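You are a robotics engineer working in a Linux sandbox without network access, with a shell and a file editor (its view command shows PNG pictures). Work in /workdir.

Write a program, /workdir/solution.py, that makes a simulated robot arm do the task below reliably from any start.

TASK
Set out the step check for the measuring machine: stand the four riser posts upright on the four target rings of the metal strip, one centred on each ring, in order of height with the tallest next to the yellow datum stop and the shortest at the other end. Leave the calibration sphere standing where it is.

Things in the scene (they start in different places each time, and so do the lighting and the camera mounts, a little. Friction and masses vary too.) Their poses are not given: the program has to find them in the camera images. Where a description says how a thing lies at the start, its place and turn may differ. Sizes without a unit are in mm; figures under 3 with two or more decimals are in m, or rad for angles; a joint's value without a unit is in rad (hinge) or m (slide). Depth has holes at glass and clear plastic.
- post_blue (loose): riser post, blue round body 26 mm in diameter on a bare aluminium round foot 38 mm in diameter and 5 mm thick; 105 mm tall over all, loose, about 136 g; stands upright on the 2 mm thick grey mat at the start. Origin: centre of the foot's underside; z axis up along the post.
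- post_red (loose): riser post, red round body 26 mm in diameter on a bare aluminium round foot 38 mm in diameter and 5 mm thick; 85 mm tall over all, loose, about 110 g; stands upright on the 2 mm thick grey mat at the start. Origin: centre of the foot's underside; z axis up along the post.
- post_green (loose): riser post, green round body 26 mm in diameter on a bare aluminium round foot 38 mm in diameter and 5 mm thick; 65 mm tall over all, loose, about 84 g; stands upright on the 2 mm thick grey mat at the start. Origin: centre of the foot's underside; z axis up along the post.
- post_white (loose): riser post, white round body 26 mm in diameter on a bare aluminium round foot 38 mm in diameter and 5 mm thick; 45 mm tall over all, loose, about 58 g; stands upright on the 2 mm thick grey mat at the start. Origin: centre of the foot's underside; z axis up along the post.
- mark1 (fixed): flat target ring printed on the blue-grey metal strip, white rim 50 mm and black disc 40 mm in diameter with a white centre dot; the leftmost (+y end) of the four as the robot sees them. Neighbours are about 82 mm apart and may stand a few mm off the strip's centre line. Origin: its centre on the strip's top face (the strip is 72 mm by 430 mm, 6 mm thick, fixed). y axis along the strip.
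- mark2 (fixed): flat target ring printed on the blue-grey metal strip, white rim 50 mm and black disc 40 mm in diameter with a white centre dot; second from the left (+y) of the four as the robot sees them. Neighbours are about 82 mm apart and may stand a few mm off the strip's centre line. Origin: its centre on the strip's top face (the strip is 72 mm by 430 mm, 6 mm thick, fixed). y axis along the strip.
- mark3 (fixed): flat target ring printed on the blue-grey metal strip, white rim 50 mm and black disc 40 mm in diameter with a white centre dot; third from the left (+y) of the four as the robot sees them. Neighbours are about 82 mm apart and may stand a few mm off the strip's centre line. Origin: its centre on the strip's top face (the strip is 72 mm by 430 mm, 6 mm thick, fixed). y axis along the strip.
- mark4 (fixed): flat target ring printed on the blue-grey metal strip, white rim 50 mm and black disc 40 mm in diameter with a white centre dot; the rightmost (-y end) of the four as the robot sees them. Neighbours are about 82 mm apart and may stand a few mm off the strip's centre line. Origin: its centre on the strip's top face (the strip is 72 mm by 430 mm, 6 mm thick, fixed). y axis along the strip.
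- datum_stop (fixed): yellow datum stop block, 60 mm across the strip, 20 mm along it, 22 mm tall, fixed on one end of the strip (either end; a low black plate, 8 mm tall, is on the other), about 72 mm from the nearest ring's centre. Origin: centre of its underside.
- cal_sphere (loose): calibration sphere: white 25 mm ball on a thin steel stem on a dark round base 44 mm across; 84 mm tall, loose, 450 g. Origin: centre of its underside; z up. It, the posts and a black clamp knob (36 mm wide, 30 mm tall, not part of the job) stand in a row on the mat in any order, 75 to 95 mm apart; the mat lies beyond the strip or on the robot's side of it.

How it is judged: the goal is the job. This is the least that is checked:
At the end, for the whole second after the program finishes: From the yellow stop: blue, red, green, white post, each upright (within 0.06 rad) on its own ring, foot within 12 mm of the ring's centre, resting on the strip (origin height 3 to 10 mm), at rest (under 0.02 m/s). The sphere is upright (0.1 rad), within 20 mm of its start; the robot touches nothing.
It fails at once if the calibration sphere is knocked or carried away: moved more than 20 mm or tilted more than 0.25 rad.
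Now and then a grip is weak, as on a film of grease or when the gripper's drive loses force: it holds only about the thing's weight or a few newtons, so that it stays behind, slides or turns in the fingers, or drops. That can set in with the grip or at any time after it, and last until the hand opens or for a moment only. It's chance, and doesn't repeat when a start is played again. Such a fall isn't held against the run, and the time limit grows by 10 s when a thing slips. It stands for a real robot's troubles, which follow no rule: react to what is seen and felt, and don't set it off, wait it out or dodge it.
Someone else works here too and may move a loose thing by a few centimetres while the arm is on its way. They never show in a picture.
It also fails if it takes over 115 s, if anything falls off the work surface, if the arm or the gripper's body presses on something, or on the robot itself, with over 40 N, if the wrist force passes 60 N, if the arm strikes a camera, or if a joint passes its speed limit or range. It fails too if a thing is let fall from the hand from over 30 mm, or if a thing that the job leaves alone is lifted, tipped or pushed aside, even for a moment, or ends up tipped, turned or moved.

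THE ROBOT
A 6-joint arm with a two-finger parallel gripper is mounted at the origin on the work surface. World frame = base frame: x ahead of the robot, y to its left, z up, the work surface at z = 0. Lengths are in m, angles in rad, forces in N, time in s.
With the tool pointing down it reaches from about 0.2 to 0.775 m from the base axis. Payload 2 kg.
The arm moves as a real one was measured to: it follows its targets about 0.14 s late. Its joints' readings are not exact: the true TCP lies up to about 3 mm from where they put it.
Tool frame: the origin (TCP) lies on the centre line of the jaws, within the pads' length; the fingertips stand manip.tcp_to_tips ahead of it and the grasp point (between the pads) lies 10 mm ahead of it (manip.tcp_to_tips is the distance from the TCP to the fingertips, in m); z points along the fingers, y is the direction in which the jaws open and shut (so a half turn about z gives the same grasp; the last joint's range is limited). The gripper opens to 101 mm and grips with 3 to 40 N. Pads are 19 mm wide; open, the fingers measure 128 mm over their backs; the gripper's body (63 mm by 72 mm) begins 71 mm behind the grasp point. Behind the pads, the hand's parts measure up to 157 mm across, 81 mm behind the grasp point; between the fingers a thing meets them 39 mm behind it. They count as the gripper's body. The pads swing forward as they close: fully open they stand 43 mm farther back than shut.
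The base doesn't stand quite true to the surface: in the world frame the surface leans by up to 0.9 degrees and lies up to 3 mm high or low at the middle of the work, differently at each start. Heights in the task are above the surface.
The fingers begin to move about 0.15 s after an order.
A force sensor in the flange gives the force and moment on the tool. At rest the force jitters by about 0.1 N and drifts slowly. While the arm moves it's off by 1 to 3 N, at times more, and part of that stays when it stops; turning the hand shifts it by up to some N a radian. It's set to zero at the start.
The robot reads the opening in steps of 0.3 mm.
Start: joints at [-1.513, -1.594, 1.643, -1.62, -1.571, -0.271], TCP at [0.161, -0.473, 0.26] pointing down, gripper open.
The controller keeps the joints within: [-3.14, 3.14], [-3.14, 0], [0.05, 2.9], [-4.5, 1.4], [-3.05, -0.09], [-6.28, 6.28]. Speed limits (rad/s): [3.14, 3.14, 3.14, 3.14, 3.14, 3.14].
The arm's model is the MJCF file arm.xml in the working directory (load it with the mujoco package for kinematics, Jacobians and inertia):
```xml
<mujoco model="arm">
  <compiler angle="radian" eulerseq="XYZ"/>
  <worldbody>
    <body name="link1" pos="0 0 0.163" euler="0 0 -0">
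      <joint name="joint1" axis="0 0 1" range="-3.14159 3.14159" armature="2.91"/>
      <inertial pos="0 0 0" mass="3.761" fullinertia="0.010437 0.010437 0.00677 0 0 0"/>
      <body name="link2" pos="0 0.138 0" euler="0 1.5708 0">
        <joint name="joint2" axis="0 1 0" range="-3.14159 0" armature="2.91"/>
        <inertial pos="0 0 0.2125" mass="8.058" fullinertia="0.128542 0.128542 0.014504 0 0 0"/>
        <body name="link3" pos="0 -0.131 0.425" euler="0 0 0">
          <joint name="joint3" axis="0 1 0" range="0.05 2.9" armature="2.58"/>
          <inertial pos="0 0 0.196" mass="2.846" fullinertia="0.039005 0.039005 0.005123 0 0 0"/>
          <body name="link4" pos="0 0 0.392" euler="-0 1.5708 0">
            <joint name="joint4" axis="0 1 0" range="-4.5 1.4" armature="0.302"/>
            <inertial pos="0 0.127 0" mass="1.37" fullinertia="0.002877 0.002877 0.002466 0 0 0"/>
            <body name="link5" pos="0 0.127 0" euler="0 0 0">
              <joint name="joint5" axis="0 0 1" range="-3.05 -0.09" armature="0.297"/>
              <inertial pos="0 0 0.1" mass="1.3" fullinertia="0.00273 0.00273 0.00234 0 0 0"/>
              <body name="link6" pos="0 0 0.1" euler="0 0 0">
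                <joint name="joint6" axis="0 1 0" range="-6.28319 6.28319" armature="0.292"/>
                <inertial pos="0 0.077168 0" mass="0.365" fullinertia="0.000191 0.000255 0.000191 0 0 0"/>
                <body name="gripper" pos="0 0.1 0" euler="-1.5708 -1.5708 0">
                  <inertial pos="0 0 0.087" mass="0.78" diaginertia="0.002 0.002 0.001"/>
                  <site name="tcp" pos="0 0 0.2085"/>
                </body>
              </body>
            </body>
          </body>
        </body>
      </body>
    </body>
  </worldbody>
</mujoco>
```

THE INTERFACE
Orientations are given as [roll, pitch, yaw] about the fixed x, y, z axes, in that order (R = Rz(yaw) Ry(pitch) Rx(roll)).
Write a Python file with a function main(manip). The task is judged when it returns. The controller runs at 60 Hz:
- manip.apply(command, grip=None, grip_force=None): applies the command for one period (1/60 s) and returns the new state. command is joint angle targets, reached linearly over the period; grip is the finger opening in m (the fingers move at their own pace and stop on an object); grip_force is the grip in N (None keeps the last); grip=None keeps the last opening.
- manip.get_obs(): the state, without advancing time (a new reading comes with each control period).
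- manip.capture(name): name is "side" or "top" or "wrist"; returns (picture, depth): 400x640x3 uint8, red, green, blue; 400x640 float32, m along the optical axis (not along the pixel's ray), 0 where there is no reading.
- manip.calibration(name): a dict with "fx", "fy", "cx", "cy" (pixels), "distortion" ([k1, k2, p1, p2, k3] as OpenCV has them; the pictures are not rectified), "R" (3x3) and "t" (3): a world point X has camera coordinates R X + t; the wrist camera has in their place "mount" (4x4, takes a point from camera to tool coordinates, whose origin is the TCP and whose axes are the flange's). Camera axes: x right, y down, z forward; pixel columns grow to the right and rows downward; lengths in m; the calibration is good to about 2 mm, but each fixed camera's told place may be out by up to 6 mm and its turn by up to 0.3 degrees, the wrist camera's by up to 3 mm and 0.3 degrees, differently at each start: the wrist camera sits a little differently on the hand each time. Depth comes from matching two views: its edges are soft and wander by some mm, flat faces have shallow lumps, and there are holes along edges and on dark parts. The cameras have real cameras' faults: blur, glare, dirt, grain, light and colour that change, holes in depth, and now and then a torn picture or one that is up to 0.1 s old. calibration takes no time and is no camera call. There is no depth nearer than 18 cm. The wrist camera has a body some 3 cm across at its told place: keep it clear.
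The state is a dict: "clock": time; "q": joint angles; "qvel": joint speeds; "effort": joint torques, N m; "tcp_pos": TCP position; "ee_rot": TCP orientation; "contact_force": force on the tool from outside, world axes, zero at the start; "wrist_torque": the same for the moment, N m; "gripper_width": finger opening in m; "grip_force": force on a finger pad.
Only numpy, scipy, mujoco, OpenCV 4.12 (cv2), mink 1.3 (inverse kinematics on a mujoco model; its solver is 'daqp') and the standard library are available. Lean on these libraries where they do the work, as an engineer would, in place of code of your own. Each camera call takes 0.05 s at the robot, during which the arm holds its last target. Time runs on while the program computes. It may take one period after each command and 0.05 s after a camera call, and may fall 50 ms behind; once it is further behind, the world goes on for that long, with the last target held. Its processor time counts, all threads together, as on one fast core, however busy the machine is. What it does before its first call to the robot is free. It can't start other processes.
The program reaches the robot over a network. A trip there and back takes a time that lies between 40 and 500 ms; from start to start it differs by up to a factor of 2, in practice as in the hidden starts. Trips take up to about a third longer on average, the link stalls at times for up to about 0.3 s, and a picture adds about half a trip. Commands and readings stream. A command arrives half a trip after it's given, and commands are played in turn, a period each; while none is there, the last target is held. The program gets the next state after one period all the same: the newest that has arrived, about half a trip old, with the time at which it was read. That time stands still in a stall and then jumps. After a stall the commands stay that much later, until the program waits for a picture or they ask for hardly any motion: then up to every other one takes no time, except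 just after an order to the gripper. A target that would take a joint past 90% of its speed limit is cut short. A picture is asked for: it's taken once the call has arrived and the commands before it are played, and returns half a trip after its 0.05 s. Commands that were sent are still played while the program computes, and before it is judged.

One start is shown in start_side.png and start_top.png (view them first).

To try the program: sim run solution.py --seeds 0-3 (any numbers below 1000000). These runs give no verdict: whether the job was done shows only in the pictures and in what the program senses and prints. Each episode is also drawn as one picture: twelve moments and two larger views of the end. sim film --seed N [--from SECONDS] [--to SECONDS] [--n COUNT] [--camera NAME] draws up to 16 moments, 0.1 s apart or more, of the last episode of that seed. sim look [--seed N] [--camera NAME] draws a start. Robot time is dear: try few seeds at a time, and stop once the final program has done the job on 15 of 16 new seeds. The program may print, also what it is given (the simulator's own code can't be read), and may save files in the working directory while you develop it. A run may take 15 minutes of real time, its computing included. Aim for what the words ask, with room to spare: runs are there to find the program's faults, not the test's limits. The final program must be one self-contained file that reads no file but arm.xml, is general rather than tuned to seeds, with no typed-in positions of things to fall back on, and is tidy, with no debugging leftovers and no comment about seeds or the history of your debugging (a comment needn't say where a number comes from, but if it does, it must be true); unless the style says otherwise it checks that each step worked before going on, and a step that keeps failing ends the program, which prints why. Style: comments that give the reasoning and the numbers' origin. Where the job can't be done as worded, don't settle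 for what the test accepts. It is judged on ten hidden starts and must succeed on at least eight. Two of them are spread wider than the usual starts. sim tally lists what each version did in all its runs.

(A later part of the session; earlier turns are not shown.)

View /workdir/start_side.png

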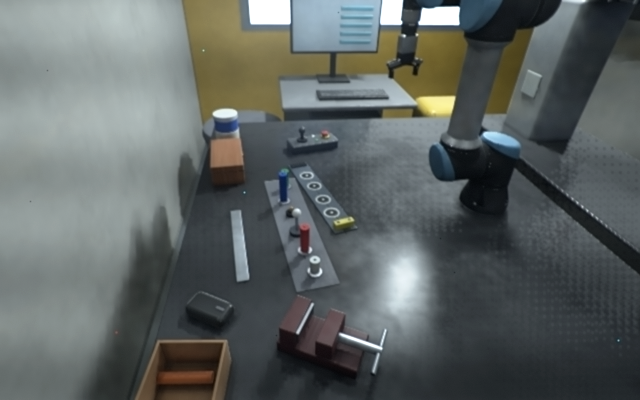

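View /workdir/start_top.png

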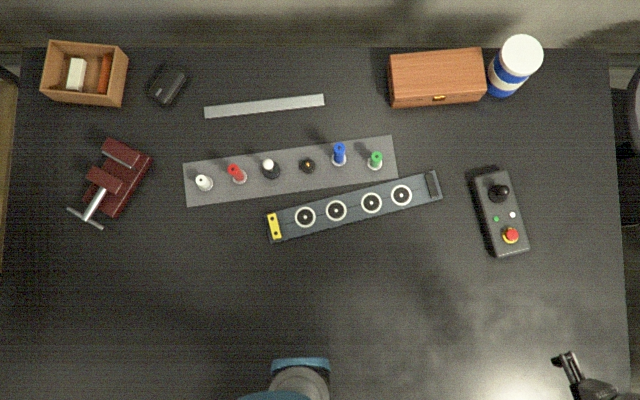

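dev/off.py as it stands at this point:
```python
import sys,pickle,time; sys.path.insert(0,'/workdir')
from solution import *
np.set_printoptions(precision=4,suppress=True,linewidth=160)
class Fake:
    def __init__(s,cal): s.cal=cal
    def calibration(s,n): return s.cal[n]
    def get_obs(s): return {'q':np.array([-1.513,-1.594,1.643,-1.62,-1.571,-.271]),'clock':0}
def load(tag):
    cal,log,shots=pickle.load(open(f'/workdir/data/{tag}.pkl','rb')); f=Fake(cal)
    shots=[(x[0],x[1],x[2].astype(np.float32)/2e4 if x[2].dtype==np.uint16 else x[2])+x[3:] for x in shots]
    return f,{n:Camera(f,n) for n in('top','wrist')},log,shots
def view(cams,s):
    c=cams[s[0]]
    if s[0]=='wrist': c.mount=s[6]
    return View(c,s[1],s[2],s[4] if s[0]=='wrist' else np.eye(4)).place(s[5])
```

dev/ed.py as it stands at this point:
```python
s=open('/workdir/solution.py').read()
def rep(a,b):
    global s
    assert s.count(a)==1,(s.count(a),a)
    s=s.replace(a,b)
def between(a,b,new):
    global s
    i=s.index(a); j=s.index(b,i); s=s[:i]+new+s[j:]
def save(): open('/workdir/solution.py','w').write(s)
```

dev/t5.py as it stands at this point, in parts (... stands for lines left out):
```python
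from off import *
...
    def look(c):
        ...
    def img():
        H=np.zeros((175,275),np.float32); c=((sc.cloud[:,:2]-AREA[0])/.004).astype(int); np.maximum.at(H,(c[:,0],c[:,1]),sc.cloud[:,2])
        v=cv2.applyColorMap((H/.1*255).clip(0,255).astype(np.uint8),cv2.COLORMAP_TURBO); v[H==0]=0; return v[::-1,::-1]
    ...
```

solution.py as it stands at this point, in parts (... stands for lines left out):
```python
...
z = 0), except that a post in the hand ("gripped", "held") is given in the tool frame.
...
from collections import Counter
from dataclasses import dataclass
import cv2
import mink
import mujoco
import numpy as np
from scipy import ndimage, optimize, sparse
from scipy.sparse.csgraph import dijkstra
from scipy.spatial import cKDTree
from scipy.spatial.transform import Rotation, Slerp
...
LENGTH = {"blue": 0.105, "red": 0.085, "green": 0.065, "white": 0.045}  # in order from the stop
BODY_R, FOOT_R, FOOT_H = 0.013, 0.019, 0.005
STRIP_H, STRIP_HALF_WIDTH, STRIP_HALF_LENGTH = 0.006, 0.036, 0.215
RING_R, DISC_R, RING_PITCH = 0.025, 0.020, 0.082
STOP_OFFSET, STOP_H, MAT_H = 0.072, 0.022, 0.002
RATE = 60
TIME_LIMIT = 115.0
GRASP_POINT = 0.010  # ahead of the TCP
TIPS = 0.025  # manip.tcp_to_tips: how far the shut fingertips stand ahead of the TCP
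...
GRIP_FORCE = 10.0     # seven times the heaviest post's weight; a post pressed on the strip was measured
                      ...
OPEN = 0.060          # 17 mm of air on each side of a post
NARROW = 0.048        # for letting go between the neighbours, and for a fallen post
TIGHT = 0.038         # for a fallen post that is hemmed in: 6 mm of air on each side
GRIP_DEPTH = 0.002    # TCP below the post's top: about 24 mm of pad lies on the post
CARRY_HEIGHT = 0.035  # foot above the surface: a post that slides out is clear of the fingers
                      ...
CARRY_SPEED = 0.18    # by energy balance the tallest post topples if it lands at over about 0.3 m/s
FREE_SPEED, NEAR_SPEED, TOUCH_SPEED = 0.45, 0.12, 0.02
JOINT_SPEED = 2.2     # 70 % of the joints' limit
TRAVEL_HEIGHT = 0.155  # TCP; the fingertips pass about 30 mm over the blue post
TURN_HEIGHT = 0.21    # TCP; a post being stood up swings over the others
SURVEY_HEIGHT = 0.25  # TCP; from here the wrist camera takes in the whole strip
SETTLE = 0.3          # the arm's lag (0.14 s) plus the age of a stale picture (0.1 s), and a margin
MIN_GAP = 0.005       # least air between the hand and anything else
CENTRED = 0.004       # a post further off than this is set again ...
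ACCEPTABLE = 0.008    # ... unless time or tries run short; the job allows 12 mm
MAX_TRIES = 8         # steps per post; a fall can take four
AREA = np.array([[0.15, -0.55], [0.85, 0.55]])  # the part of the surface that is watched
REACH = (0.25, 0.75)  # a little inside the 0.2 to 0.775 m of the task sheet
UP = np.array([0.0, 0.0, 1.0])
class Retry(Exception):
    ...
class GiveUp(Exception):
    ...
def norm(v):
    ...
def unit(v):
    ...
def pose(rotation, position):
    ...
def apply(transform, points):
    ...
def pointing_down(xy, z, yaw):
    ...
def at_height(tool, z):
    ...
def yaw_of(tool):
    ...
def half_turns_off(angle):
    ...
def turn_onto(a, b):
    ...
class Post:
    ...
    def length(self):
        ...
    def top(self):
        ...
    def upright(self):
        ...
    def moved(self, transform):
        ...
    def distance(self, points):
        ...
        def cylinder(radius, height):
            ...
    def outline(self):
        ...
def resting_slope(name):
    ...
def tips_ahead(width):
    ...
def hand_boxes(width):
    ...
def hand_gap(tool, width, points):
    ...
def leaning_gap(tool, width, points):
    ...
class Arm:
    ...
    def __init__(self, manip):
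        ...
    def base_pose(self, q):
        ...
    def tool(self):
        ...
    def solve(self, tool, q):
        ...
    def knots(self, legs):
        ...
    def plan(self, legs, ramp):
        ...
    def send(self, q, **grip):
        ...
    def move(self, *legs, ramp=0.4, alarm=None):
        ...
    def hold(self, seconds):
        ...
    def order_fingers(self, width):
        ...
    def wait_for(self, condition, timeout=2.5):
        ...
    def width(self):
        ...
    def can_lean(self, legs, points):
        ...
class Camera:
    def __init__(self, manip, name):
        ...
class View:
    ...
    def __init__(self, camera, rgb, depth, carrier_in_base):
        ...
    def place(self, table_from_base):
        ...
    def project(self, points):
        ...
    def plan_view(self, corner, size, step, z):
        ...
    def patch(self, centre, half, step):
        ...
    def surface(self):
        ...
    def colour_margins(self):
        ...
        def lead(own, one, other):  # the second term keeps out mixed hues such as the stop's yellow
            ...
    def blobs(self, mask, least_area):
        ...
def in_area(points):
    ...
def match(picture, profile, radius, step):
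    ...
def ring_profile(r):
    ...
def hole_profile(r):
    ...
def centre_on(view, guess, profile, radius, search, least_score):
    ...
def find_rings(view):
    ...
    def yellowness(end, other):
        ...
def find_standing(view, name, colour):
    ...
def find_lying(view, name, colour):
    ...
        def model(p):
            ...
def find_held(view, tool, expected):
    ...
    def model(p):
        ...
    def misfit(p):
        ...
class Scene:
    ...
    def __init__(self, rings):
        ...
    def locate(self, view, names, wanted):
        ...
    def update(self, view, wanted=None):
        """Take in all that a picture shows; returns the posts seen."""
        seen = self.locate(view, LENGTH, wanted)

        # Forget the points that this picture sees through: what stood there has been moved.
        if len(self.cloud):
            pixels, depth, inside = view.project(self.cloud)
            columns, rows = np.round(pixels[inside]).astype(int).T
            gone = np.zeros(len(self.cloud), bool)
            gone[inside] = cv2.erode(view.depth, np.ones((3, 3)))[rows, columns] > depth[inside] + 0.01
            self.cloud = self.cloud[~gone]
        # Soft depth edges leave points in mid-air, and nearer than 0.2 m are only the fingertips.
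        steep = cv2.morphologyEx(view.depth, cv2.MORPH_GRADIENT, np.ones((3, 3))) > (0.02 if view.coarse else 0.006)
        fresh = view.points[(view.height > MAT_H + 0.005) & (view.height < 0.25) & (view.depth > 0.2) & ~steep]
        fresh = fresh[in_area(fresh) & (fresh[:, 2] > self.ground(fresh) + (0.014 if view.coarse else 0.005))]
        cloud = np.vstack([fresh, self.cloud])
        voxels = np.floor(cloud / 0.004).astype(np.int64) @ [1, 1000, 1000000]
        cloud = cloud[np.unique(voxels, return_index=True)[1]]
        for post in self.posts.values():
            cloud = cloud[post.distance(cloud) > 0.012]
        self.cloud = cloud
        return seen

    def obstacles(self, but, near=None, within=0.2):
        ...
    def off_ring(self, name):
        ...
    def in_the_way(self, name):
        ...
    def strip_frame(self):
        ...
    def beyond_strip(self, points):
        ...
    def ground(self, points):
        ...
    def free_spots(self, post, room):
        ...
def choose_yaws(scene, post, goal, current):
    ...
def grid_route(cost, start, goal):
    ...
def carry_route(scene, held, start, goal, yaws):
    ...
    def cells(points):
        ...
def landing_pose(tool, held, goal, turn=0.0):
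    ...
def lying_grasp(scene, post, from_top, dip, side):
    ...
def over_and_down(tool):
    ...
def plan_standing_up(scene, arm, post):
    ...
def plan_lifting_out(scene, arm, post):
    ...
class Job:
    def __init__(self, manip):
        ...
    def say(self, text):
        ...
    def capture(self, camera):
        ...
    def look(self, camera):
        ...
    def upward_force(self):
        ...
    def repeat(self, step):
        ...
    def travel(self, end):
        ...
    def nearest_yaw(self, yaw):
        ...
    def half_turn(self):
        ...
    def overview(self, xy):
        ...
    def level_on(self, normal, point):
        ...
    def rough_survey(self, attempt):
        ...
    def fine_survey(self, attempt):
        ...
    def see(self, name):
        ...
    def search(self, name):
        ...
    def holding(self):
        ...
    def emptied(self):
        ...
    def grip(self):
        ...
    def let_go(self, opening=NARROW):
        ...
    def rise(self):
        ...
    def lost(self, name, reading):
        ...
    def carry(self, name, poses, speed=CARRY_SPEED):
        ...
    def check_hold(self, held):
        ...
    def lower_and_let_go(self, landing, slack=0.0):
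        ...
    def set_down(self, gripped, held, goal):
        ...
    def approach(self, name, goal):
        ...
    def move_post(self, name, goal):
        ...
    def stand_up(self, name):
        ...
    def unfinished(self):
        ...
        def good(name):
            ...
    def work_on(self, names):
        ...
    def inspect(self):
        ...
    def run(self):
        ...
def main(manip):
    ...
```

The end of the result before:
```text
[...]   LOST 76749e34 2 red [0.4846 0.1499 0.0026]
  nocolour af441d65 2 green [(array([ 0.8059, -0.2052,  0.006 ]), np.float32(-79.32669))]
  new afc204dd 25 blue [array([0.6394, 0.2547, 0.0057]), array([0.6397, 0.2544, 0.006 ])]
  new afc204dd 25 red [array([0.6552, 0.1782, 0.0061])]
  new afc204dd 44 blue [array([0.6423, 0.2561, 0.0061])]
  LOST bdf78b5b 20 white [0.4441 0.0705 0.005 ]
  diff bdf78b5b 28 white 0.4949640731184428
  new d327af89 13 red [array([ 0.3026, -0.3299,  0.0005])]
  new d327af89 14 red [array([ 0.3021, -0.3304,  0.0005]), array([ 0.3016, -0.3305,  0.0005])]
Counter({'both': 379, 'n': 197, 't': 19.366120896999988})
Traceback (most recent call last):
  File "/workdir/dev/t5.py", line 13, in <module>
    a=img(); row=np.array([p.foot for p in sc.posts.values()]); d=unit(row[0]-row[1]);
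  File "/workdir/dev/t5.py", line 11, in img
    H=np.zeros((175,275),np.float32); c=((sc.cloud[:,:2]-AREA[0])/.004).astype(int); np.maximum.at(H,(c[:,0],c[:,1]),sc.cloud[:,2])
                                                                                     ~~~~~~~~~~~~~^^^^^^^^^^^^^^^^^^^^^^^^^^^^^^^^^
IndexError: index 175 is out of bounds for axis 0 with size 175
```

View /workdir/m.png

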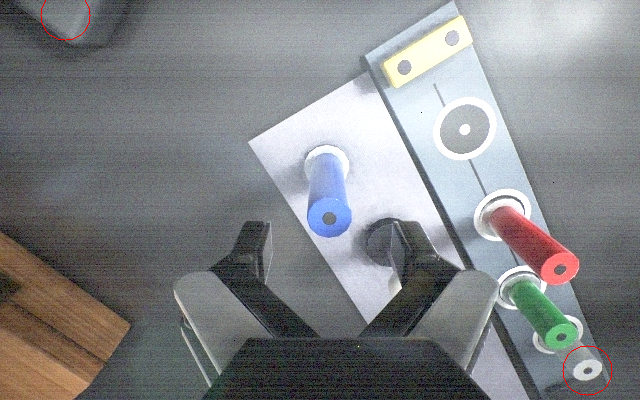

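```bash
cd /workdir; sed -i 's/\.astype(int); np.maximum/.astype(int).clip(0,[174,274]); np.maximum/' dev/t5.py; python3 dev/t5.py; python3 - <<'EOF'
import sys; sys.path.insert(0,'dev')
from off import *
f,cams,log,shots=load('bdf78b5b'); v=view(cams,shots[28]); m=v.colour_margins()
print([q.foot for q,c in find_standing(v,'white',m['white'])])
EOF
```

View /workdir/m.png

```text
af441d65 {'blue': array([ 4., -2.]), 'red': array([ 5., -4.]), 'green': array([ 4., -1.]), 'white': array([ 4., -3.])}
   least gap hand to sphere/knob (np.float64(0.055120696857356224), 20.2917)
bdf78b5b {'blue': array([5., 1.]), 'red': array([4., 4.]), 'green': array([5., 1.]), 'white': array([3., 3.])}
   least gap hand to sphere/knob (np.float64(0.03548346986547598), 8.55)
f06e81d9 {'blue': array([3., 4.]), 'red': array([1., 3.]), 'green': array([3., 6.]), 'white': array([2., 4.])}
   least gap hand to sphere/knob (np.float64(0.03251890627100361), 11.0083)
dc841d4a {'blue': array([ 0., -3.]), 'red': array([-1., -2.]), 'green': array([ 1., -7.]), 'white': array([ 1., -3.])}
   least gap hand to sphere/knob (np.float64(0.05467166025503788), 29.375)
[array([0.4424, 0.0697, 0.0051]), array([0.4423, 0.0692, 0.0051])]
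Traceback (most recent call last):
  File "/workdir/dev/t5.py", line 8, in <module>
    j.look=look; j.rough_survey(0); p0=dict(j.scene.posts); j.fine_survey(0); sc=j.scene
                 ~~~~~~~~~~~~~~^^^
  File "/workdir/solution.py", line 891, in rough_survey
    self.level_on(*view.surface())
                   ~~~~~~~~~~~~^^
  File "/workdir/solution.py", line 361, in surface
    raise Retry("too little of the surface is in the picture")
solution.Retry: too little of the surface is in the picture
```

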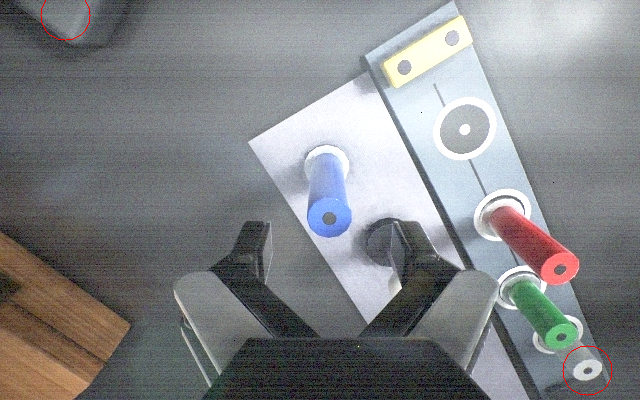

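```bash
cd /workdir; sed -i 's/93f6b1dc/76749e34/' dev/t5.py; python3 dev/t5.py | tail -4
```

View /workdir/m.png

```text
76749e34 {'blue': array([  2., -13.]), 'red': array([  4., -10.]), 'green': array([ 6., -9.]), 'white': array([  6., -11.])}
   least gap hand to sphere/knob (np.float64(0.028918204511206625), 8.025)
7ba23a6c {'blue': array([-4., -2.]), 'red': array([-1., -2.]), 'green': array([-5., -2.]), 'white': array([-5., -2.])}
   least gap hand to sphere/knob (np.float64(0.033092550864448705), 10.875)
```

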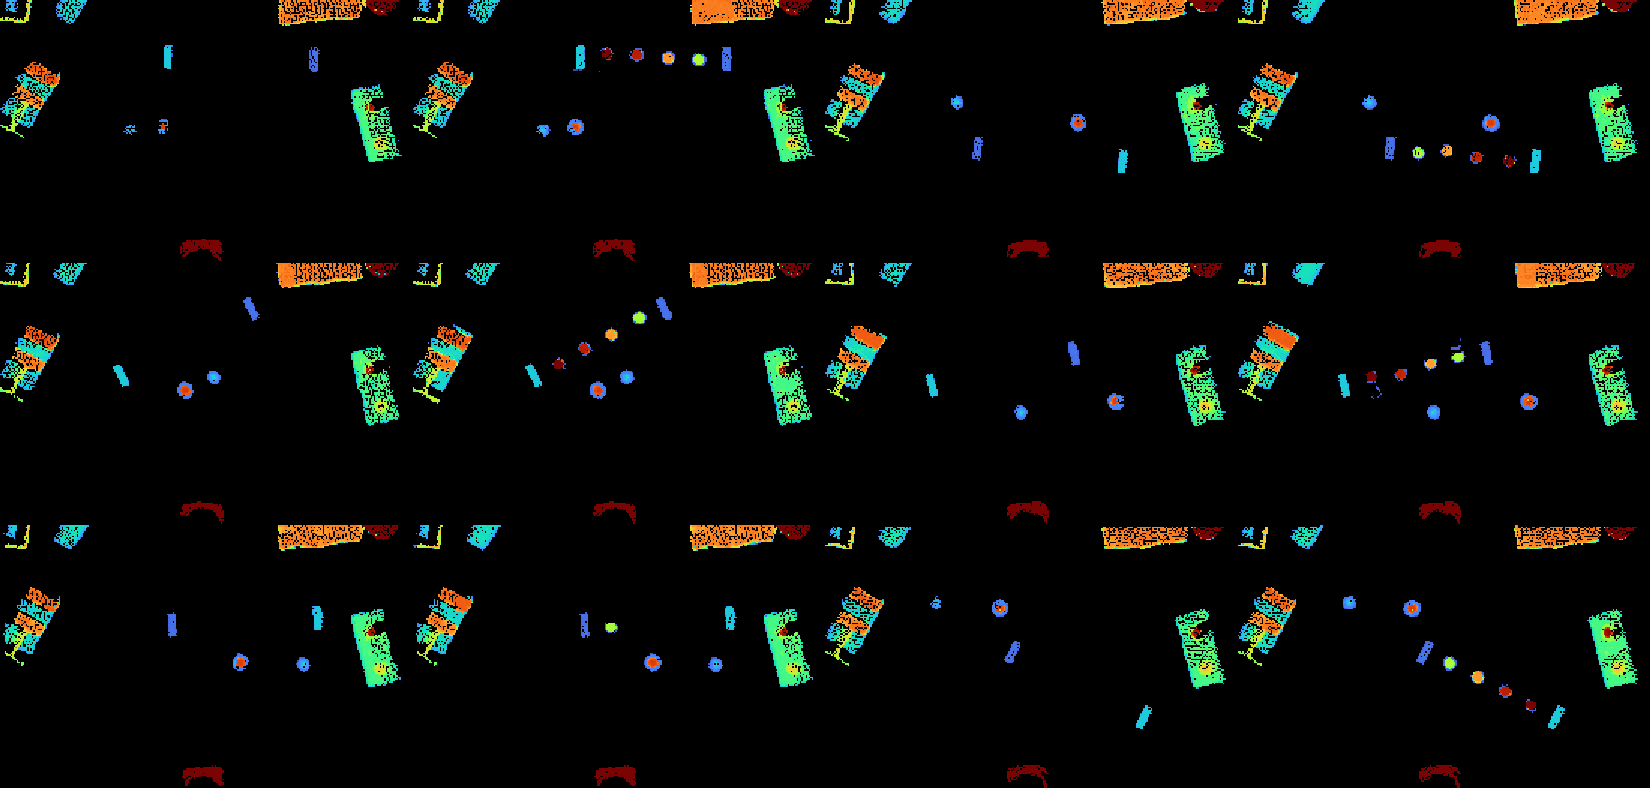

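```bash
cd /workdir; python3 - <<'EOF'
import sys; sys.path.insert(0,'dev')
from ed import *
rep("""        # Soft depth edges leave points in mid-air, and nearer than 0.2 m are only the fingertips.
        steep = cv2.morphologyEx(view.depth, cv2.MORPH_GRADIENT, np.ones((3, 3))) > (0.02 if view.coarse else 0.006)
""","""        # Soft depth edges leave points in mid-air behind them, and nearer than 0.2 m are only the fingertips.
        nearest = cv2.erode(np.where(view.valid, view.depth, 9), np.ones((3, 3)))
        steep = view.depth - nearest > (0.01 if view.coarse else 0.003)
""")
save()
EOF
python3 dev/t5.py | grep least; cp solution.py dev/master.py; grep -v '#DBG' dev/master.py > solution.py; awk 'length>120{print FILENAME": "FNR}' solution.py; python3 -m pyflakes solution.py 2>&1 | head; sim run solution.py --seeds 100-105
```

View /workdir/m.png

```text
   least gap hand to sphere/knob (np.float64(0.04030393963342236), 19.9583)
   least gap hand to sphere/knob (np.float64(0.03541554882357429), 8.55)
   least gap hand to sphere/knob (np.float64(0.0321613425109871), 8.75)
   least gap hand to sphere/knob (np.float64(0.018691708070549838), 8.8333)
   least gap hand to sphere/knob (np.float64(0.02781328609978017), 8.025)
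   least gap hand to sphere/knob (np.float64(0.005035365229810056), 8.5583)
seed 100: ran (50.12 s, 0.26 s of it while the program computed)
  peaks (forces smoothed over 0.04 s; joint_speed as a share of its limit): {'wrist_N': 14.41, 'joint_speed': 0.69}
  printed:
     15.9 s  white set, 0.8 mm off its ring's centre
     26.6 s  green set, 0.8 mm off its ring's centre
     37.6 s  red set, 1.4 mm off its ring's centre
     47.6 s  blue set, 0.3 mm off its ring's centre
     48.8 s  done; off centre: blue 0.2 mm, red 1.3 mm, green 0.6 mm, white 0.9 mm
seed 101: ran (57.38 s, 0.35 s of it while the program computed)
  peaks (forces smoothed over 0.04 s; joint_speed as a share of its limit): {'wrist_N': 7.34, 'joint_speed': 0.69}
  printed:
     19.8 s  white set, 0.1 mm off its ring's centre
     30.3 s  green set, 0.3 mm off its ring's centre
     40.6 s  red has shifted in the fingers by 5 mm
     44.0 s  red set, 0.5 mm off its ring's centre
     54.7 s  blue set, 0.3 mm off its ring's centre
     56.0 s  done; off centre: blue 1.5 mm, red 0.5 mm, green 0.7 mm, white 0.2 mm
seed 102: ran (88.37 s, 0.38 s of it while the program computed)
  peaks (forces smoothed over 0.04 s; joint_speed as a share of its limit): {'wrist_N': 5.25, 'joint_speed': 0.69}
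  printed:
      7.0 s  white: no room for the fingers
      9.0 s  white: no room for the fingers
     10.6 s  white: no room for the fingers
     12.2 s  white: no room for the fingers
     15.7 s  green: no room for the fingers
     17.8 s  green: no room for the fingers
     19.4 s  green: no room for the fingers
     21.0 s  green: no room for the fingers
     35.6 s  red set, 0.5 mm off its ring's centre
     44.2 s  blue: it doesn't keep still
     45.9 s  blue: no room for the fingers
     47.5 s  blue: no room for the fingers
     49.2 s  blue: no room for the fingers
     52.9 s  white: no room for the fingers
     56.4 s  white: no room for the fingers
     60.1 s  white: no room for the fingers
     63.8 s  white: no room for the fingers
     79.5 s  green set, 0.3 mm off its ring's centre
     79.5 s  blue: no room for the fingers
     82.1 s  blue: no room for the fingers
     83.7 s  blue: no room for the fingers
     85.4 s  blue: no room for the fingers
    Stopped, the job isn't done: the white post still isn't on its ring after 8 tries
seed 103: ran (90.42 s, 0.42 s of it while the program computed)
  peaks (forces smoothed over 0.04 s; joint_speed as a share of its limit): {'wrist_N': 8.93, 'joint_speed': 0.7}
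  printed:
      8.1 s  white: no room for the fingers
     12.0 s  white: no room for the fingers
     15.6 s  white: no room for the fingers
     17.7 s  white: no room for the fingers
     19.3 s  green: no room for the fingers
     21.0 s  green: no room for the fingers
     22.6 s  green: no room for the fingers
     24.2 s  green: no room for the fingers
     37.5 s  red set, 0.9 mm off its ring's centre
     53.6 s  blue set, 0.4 mm off its ring's centre
     55.4 s  white: no room for the fingers
     74.0 s  white set, 0.3 mm off its ring's centre
     75.9 s  green: no room for the fingers
     79.3 s  green: no room for the fingers
     83.0 s  green: no room for the fingers
     86.9 s  green: no room for the fingers
    Stopped, the job isn't done: the green post still isn't on its ring after 8 tries
seed 104: ran (61.51 s, 0.33 s of it while the program computed)
  peaks (forces smoothed over 0.04 s; joint_speed as a share of its limit): {'wrist_N': 15.89, 'joint_speed': 0.69}
  printed:
      7.0 s  white: no room for the fingers
      9.1 s  white: no room for the fingers
     10.7 s  white: no room for the fingers
     12.3 s  white: no room for the fingers
     25.8 s  green set, 0.6 mm off its ring's centre
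     36.5 s  red set, 0.3 mm off its ring's centre
     52.8 s  blue set, 0.3 mm off its ring's centre
     52.8 s  white: no room for the fingers
     55.3 s  white: no room for the fingers
     56.9 s  white: no room for the fingers
     58.5 s  white: no room for the fingers
    Stopped, the job isn't done: the white post still isn't on its ring after 8 tries
seed 105: ran (73.78 s, 0.27 s of it while the program computed)
  peaks (forces smoothed over 0.04 s; joint_speed as a share of its limit): {'wrist_N': 11.12, 'joint_speed': 0.69}
  printed:
      6.1 s  white: no room for the fingers
      8.0 s  white: no room for the fingers
      9.6 s  white: no room for the fingers
     11.4 s  white: no room for the fingers
     15.2 s  green: no room for the fingers
     17.2 s  green: no room for the fingers
     18.8 s  green: no room for the fingers
     20.4 s  green: no room for the fingers
     33.9 s  red set, 0.3 mm off its ring's centre
     45.3 s  blue set, 0.9 mm off its ring's centre
     46.5 s  white: no room for the fingers
     48.4 s  white: no room for the fingers
     50.0 s  white: no room for the fingers
     51.6 s  white: no room for the fingers
     60.6 s  green: it slipped out of the fingers
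     72.5 s  green set, 0.3 mm off its ring's centre
    Stopped, the job isn't done: the white post still isn't on its ring after 8 tries
seed 100 drawn, picture: /workdir/pics/film_22_100.png
seed 101 drawn, picture: /workdir/pics/film_22_101.png
seed 102 drawn, picture: /workdir/pics/film_22_102.png
seed 103 drawn, picture: /workdir/pics/film_22_103.png
seed 104 drawn, picture: /workdir/pics/film_22_104.png
seed 105 drawn, picture: /workdir/pics/film_22_105.png
6 run
```

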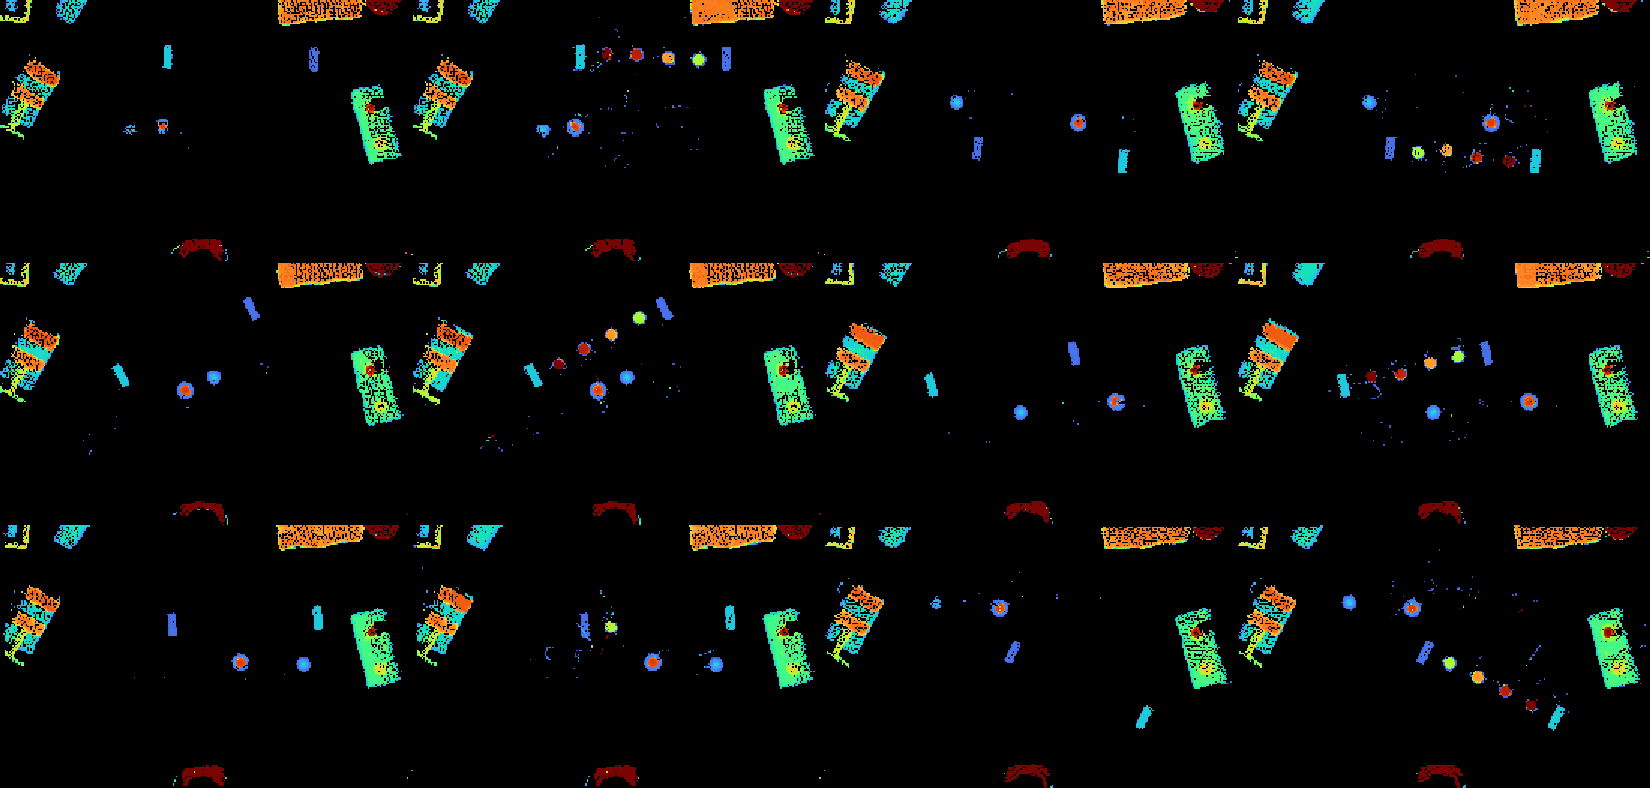

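```bash
cd /workdir; cp dev/master.py solution.py; python3 - <<'EOF'
import sys; sys.path.insert(0,'dev')
from ed import *
between("        # Soft depth edges leave","        fresh = view.points[",'''        # Soft depth edges leave points in mid-air, and nearer than 0.2 m are only the fingertips.  In the top
        # picture the sphere's ball is nearly all edge, so there only the far side of an edge is dropped.
        farthest = view.depth if view.coarse else cv2.dilate(view.depth, np.ones((3, 3)))
        steep = farthest - nearest > (0.012 if view.coarse else 0.006)
''')
rep("""        if len(self.cloud):
            pixels""","""        nearest = cv2.erode(view.depth, np.ones((3, 3)))  # 0 beside a hole
        if len(self.cloud):
            pixels""")
rep("cv2.erode(view.depth, np.ones((3, 3)))[rows, columns]","nearest[rows, columns]")
rep("""        self.cloud = cloud
""","""        # A real surface has about 16 voxels within 9 mm of each; a stray point would block the hand for nothing.
        self.cloud = cloud[cKDTree(cloud).query_ball_point(cloud, 0.009, return_length=True) >= 5]
""")
save()
EOF
python3 dev/t5.py | grep least
```

View /workdir/m.png

```text
   least gap hand to sphere/knob (np.float64(0.05342302773244829), 19.8917)
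   least gap hand to sphere/knob (np.float64(0.03548346986547598), 8.55)
   least gap hand to sphere/knob (np.float64(0.03251890627100361), 11.0083)
   least gap hand to sphere/knob (np.float64(0.05467166025503788), 29.375)
   least gap hand to sphere/knob (np.float64(0.028918204511206625), 8.025)
   least gap hand to sphere/knob (np.float64(0.033092550864448705), 10.875)
```

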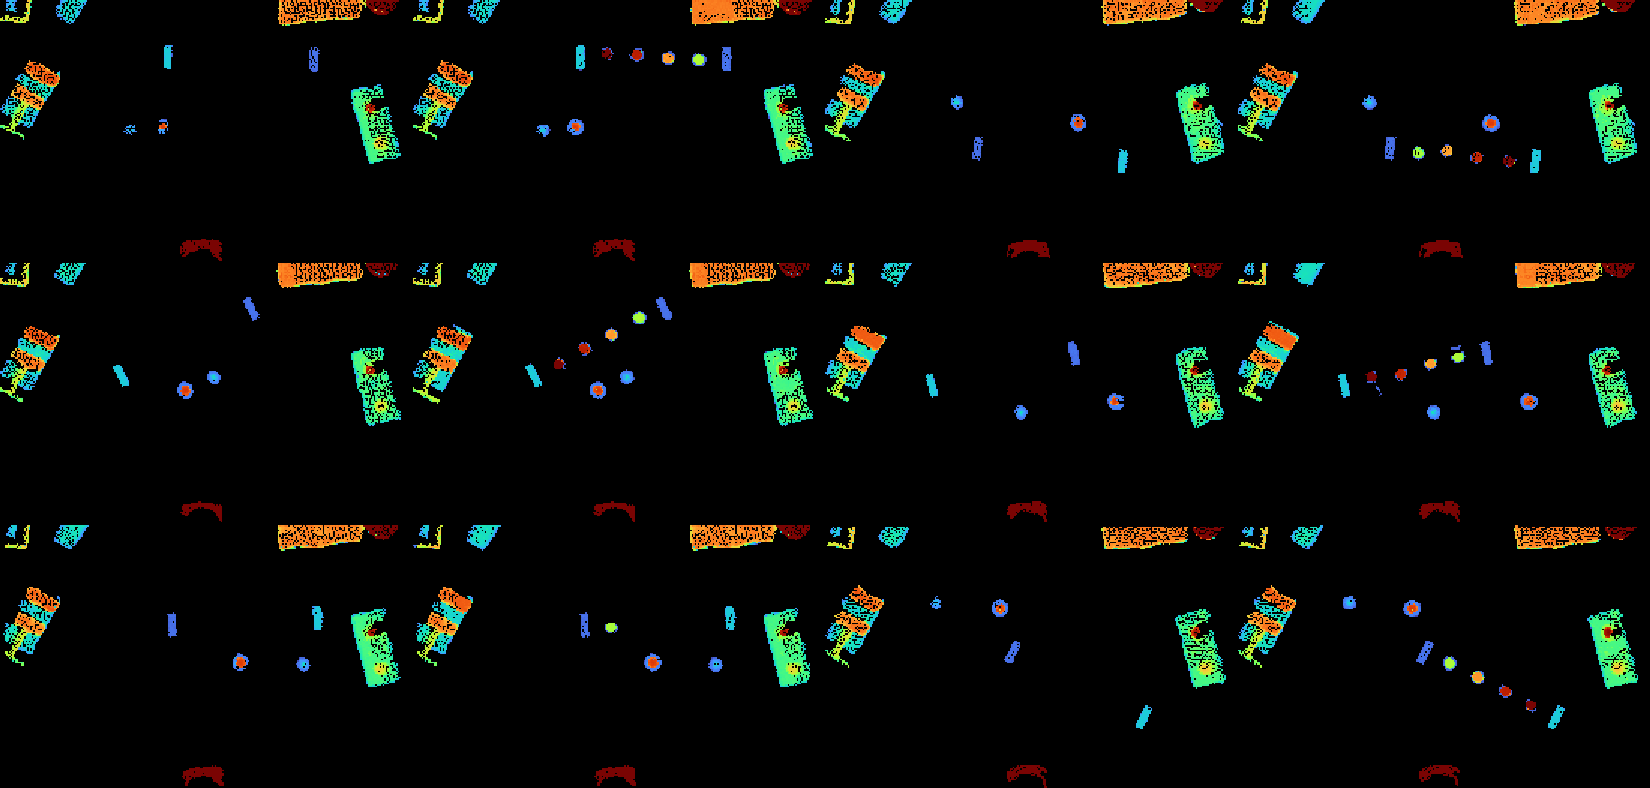

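```bash
cd /workdir; python3 - <<'EOF'
import sys,glob; sys.path.insert(0,'dev')
from off import *
for p in sorted(glob.glob('data/*.pkl')):
    if 'survey' in p: continue
    f,cams,log,shots=load(p[5:-4])
    for s in shots:
        if s[0]!='top': continue
        j=Job(f); j.look=lambda c:View(c,s[1],s[2],np.eye(4)).place(j.arm.table_from_base); j.rough_survey(0); c=j.scene.cloud
        for i in range(20): c=c[cKDTree(c).query_ball_point(c,.009,return_length=True)>=5]
        b=c[(c[:,2]>.07)&(abs(c[:,1])<.35)&(c[:,0]>.3)&(c[:,0]<.72)]; print(p,len(b),np.ptp(b,axis=0) if len(b) else None)
EOF
cp solution.py dev/master.py; grep -v '#DBG' dev/master.py > solution.py; sim run solution.py --seeds 102-103
```

```text
data/76749e34.pkl 34 [0.0169 0.0185 0.0125]
data/7ba23a6c.pkl 29 [0.0134 0.0165 0.0139]
data/af441d65.pkl 32 [0.0139 0.0165 0.0132]
data/bdf78b5b.pkl 21 [0.0142 0.0117 0.0084]
data/d327af89.pkl 37 [0.0186 0.0164 0.015 ]
data/d327af89.pkl 27 [0.0177 0.013  0.0147]
data/dc841d4a.pkl 22 [0.0159 0.0107 0.0145]
data/f06e81d9.pkl 33 [0.019  0.0188 0.0122]
seed 102: ran (50.92 s, 0.25 s of it while the program computed)
  peaks (forces smoothed over 0.04 s; joint_speed as a share of its limit): {'wrist_N': 14.29, 'joint_speed': 0.69}
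  printed:
     15.8 s  white set, 0.6 mm off its ring's centre
     20.8 s  green has shifted in the fingers by 7 mm
     27.2 s  green set, 0.8 mm off its ring's centre
     38.2 s  red set, 0.4 mm off its ring's centre
     48.2 s  blue set, 0.4 mm off its ring's centre
     49.6 s  done; off centre: blue 1.3 mm, red 0.8 mm, green 0.9 mm, white 0.6 mm
seed 103: ran (50.63 s, 0.28 s of it while the program computed)
  peaks (forces smoothed over 0.04 s; joint_speed as a share of its limit): {'wrist_N': 9.18, 'joint_speed': 0.7}
  printed:
     17.1 s  white set, 0.6 mm off its ring's centre
     27.3 s  green set, 0.3 mm off its ring's centre
     37.3 s  red set, 0.6 mm off its ring's centre
     48.0 s  blue set, 0.7 mm off its ring's centre
     49.3 s  done; off centre: blue 1.0 mm, red 0.7 mm, green 0.3 mm, white 1.1 mm
seed 102 drawn, picture: /workdir/pics/film_24_102.png
seed 103 drawn, picture: /workdir/pics/film_24_103.png
2 run
```

```bash
cd /workdir; sim run solution.py --seeds 200-207
```

```text
seed 200: ran (49.11 s, 0.35 s of it while the program computed)
  peaks (forces smoothed over 0.04 s; joint_speed as a share of its limit): {'wrist_N': 8.93, 'joint_speed': 0.69}
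  printed:
     15.5 s  white set, 0.6 mm off its ring's centre
     26.0 s  green set, 0.8 mm off its ring's centre
     35.1 s  red set, 0.2 mm off its ring's centre
     44.5 s  blue: it isn't where it was set down
     47.8 s  done; off centre: blue 0.4 mm, red 0.3 mm, green 0.5 mm, white 1.4 mm
seed 201: ran (49.51 s, 0.4 s of it while the program computed)
  peaks (forces smoothed over 0.04 s; joint_speed as a share of its limit): {'wrist_N': 6.03, 'joint_speed': 0.7}
  printed:
     16.3 s  white set, 0.3 mm off its ring's centre
     27.3 s  green set, 0.7 mm off its ring's centre
     37.4 s  red set, 0.6 mm off its ring's centre
     46.9 s  blue set, 0.5 mm off its ring's centre
     48.2 s  done; off centre: blue 0.2 mm, red 0.7 mm, green 1.1 mm, white 1.4 mm
seed 202: ran (49.26 s, 0.29 s of it while the program computed)
  peaks (forces smoothed over 0.04 s; joint_speed as a share of its limit): {'wrist_N': 8.84, 'joint_speed': 0.7}
  printed:
     16.7 s  white set, 0.7 mm off its ring's centre
     26.3 s  green set, 0.3 mm off its ring's centre
     35.8 s  red set, 0.5 mm off its ring's centre
     46.7 s  blue set, 0.5 mm off its ring's centre
     47.9 s  done; off centre: blue 1.4 mm, red 1.0 mm, green 0.9 mm, white 0.6 mm
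seed 203: ran (55.38 s, 0.31 s of it while the program computed)
  peaks (forces smoothed over 0.04 s; joint_speed as a share of its limit): {'wrist_N': 15.2, 'joint_speed': 0.69}
  printed:
     18.3 s  white set, 1.3 mm off its ring's centre
     30.4 s  green set, 0.4 mm off its ring's centre
     41.8 s  red set, 0.3 mm off its ring's centre
     52.5 s  blue set, 0.2 mm off its ring's centre
     54.0 s  done; off centre: blue 0.7 mm, red 0.6 mm, green 1.6 mm, white 2.4 mm
seed 204: ran (53.73 s, 0.39 s of it while the program computed)
  peaks (forces smoothed over 0.04 s; joint_speed as a share of its limit): {'wrist_N': 12.02, 'joint_speed': 0.69}
  printed:
     10.2 s  white has shifted in the fingers by 6 mm
     16.8 s  white set, 0.7 mm off its ring's centre
     28.8 s  green set, 0.4 mm off its ring's centre
     40.0 s  red set, 0.4 mm off its ring's centre
     50.9 s  blue set, 0.8 mm off its ring's centre
     52.4 s  done; off centre: blue 0.4 mm, red 0.2 mm, green 0.8 mm, white 1.3 mm
seed 205: ran (49.01 s, 0.17 s of it while the program computed)
  peaks (forces smoothed over 0.04 s; joint_speed as a share of its limit): {'wrist_N': 16.85, 'joint_speed': 0.69}
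  printed:
     15.3 s  white set, 0.4 mm off its ring's centre
     25.3 s  green set, 0.5 mm off its ring's centre
     36.4 s  red set, 0.5 mm off its ring's centre
     46.2 s  blue set, 0.6 mm off its ring's centre
     47.7 s  done; off centre: blue 0.9 mm, red 0.8 mm, green 1.1 mm, white 1.0 mm
seed 206: ran (54.15 s, 0.24 s of it while the program computed)
  peaks (forces smoothed over 0.04 s; joint_speed as a share of its limit): {'wrist_N': 16.16, 'joint_speed': 0.69}
  printed:
      9.3 s  white: it slipped out of the fingers
     21.2 s  white set, 0.8 mm off its ring's centre
     32.3 s  green set, 0.4 mm off its ring's centre
     41.9 s  red set, 0.7 mm off its ring's centre
     51.6 s  blue set, 0.6 mm off its ring's centre
     52.8 s  done; off centre: blue 0.6 mm, red 0.6 mm, green 0.8 mm, white 1.1 mm
seed 207: ran (55.11 s, 0.48 s of it while the program computed)
  peaks (forces smoothed over 0.04 s; joint_speed as a share of its limit): {'wrist_N': 17.63, 'joint_speed': 0.7}
  printed:
     16.2 s  white set, 0.7 mm off its ring's centre
     21.2 s  green: it slipped out of the fingers
     33.3 s  green set, 0.2 mm off its ring's centre
     42.8 s  red set, 0.8 mm off its ring's centre
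     52.4 s  blue set, 0.1 mm off its ring's centre
     53.8 s  done; off centre: blue 1.0 mm, red 1.1 mm, green 0.4 mm, white 0.7 mm
seed 200 drawn, picture: /workdir/pics/film_32_200.png
seed 201 drawn, picture: /workdir/pics/film_32_201.png
seed 202 drawn, picture: /workdir/pics/film_32_202.png
seed 203 drawn, picture: /workdir/pics/film_32_203.png
seed 204 drawn, picture: /workdir/pics/film_32_204.png
seed 205 drawn, picture: /workdir/pics/film_32_205.png
seed 206 drawn, picture: /workdir/pics/film_32_206.png
seed 207 drawn, picture: /workdir/pics/film_32_207.png
8 run
```

```bash
cd /workdir; sim film --seed 200 --from 42 --to 45 --n 8 --camera wrist; python3 -c "
import cv2,numpy as np
t=[cv2.imread(f'pics/film_32_{s}.png')[675:] for s in range(200,208)]
cv2.imwrite('m.png',cv2.resize(np.vstack([np.hstack(t[i:i+2]) for i in range(0,8,2)]),None,fx=.8,fy=.8,interpolation=cv2.INTER_AREA))"; ls -t pics | head -2
```

View /workdir/m.png

```text
picture: /workdir/pics/part_3_200.png
part_3_200.png
film_32_207.png
```

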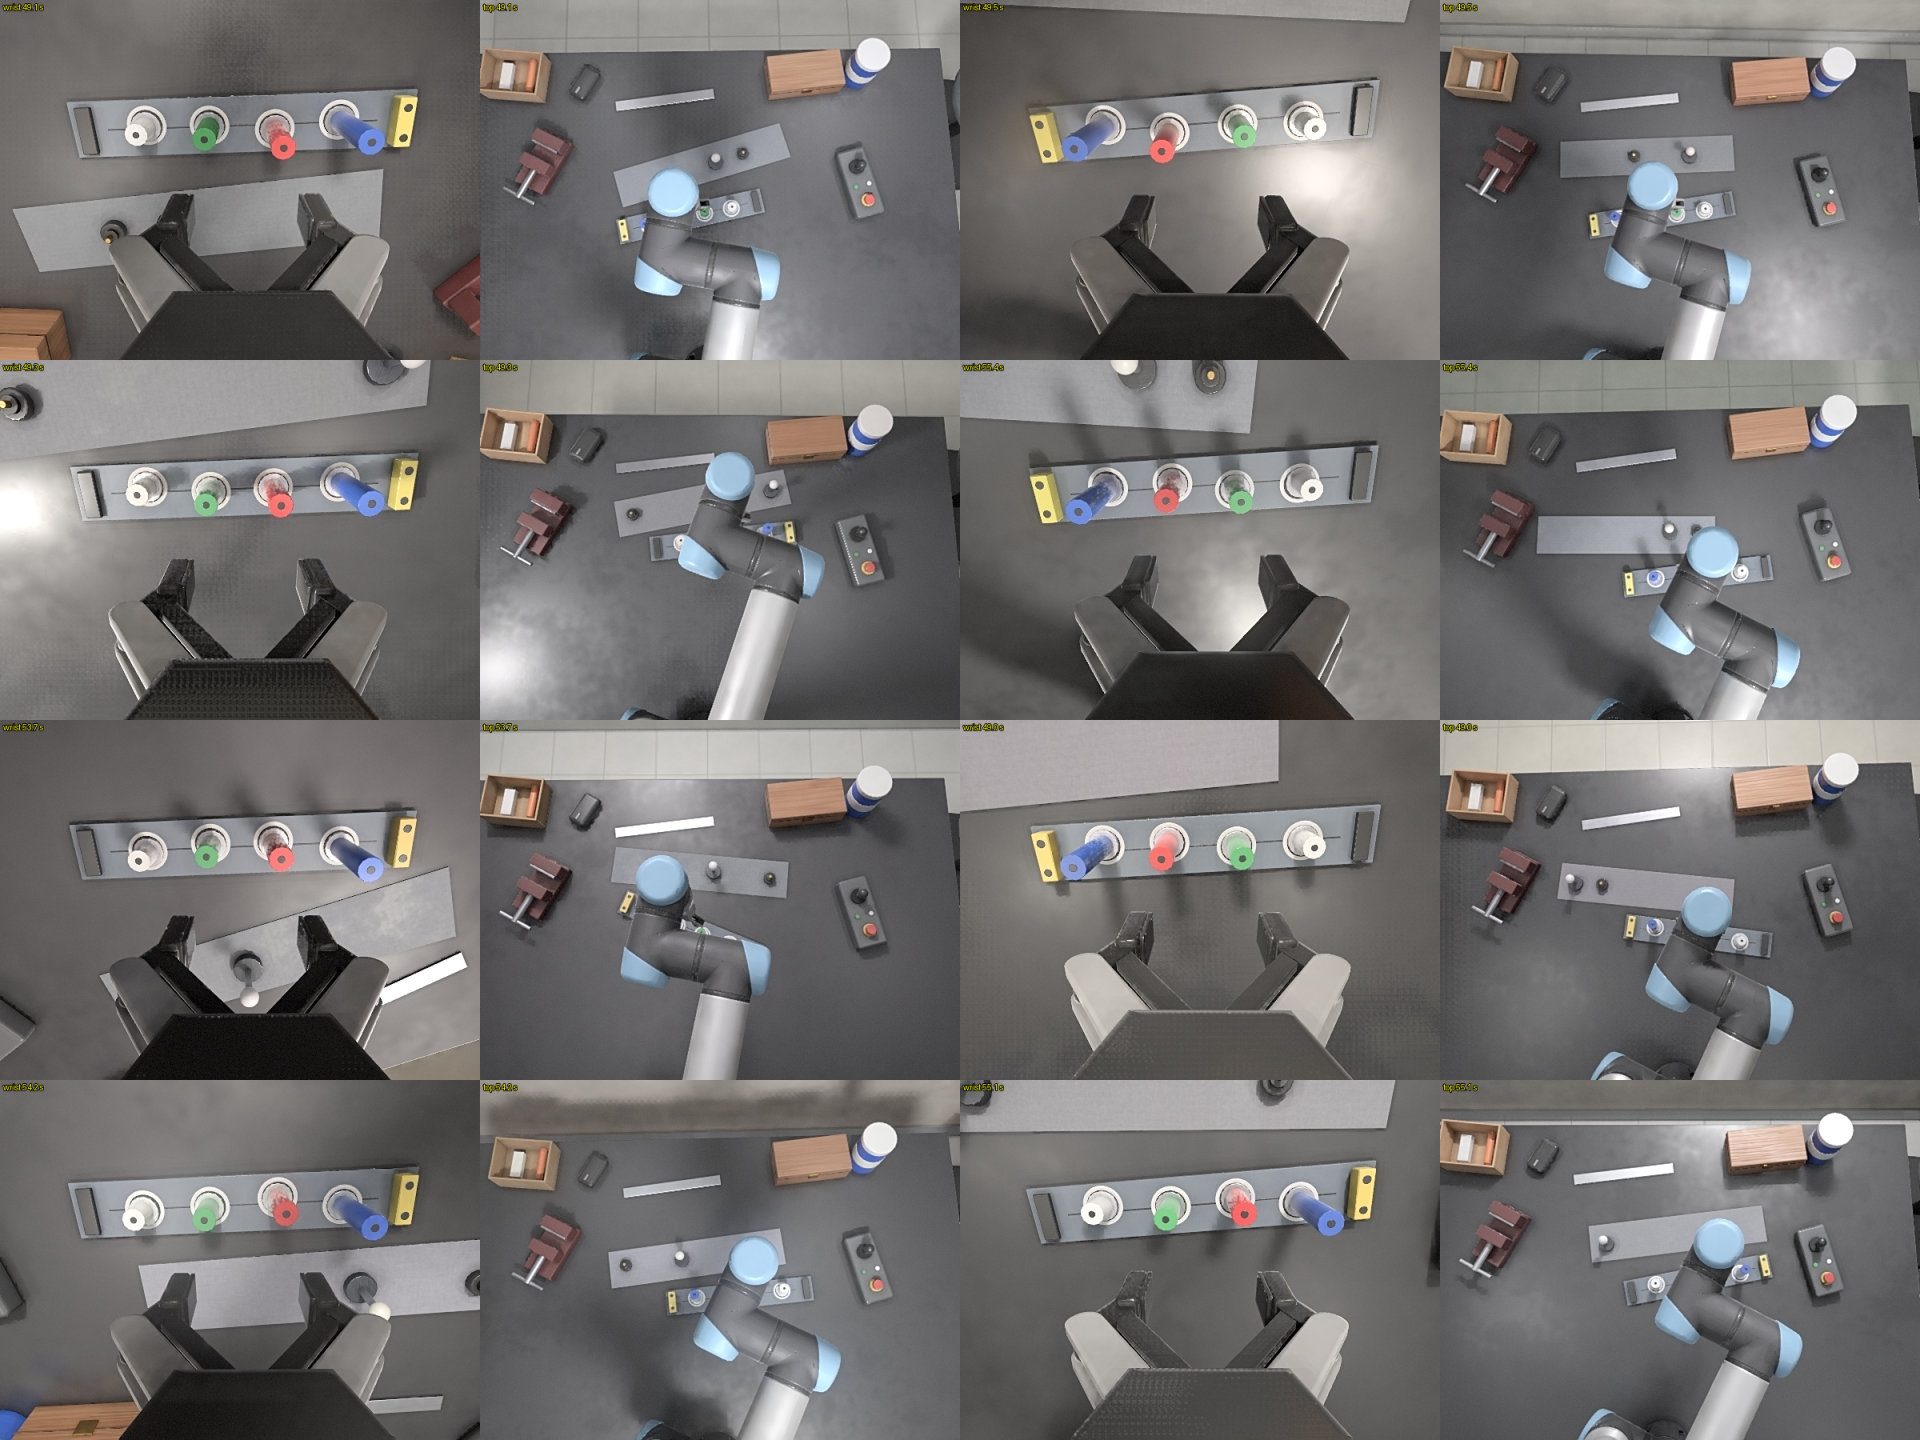

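View /workdir/pics/part_3_200.png

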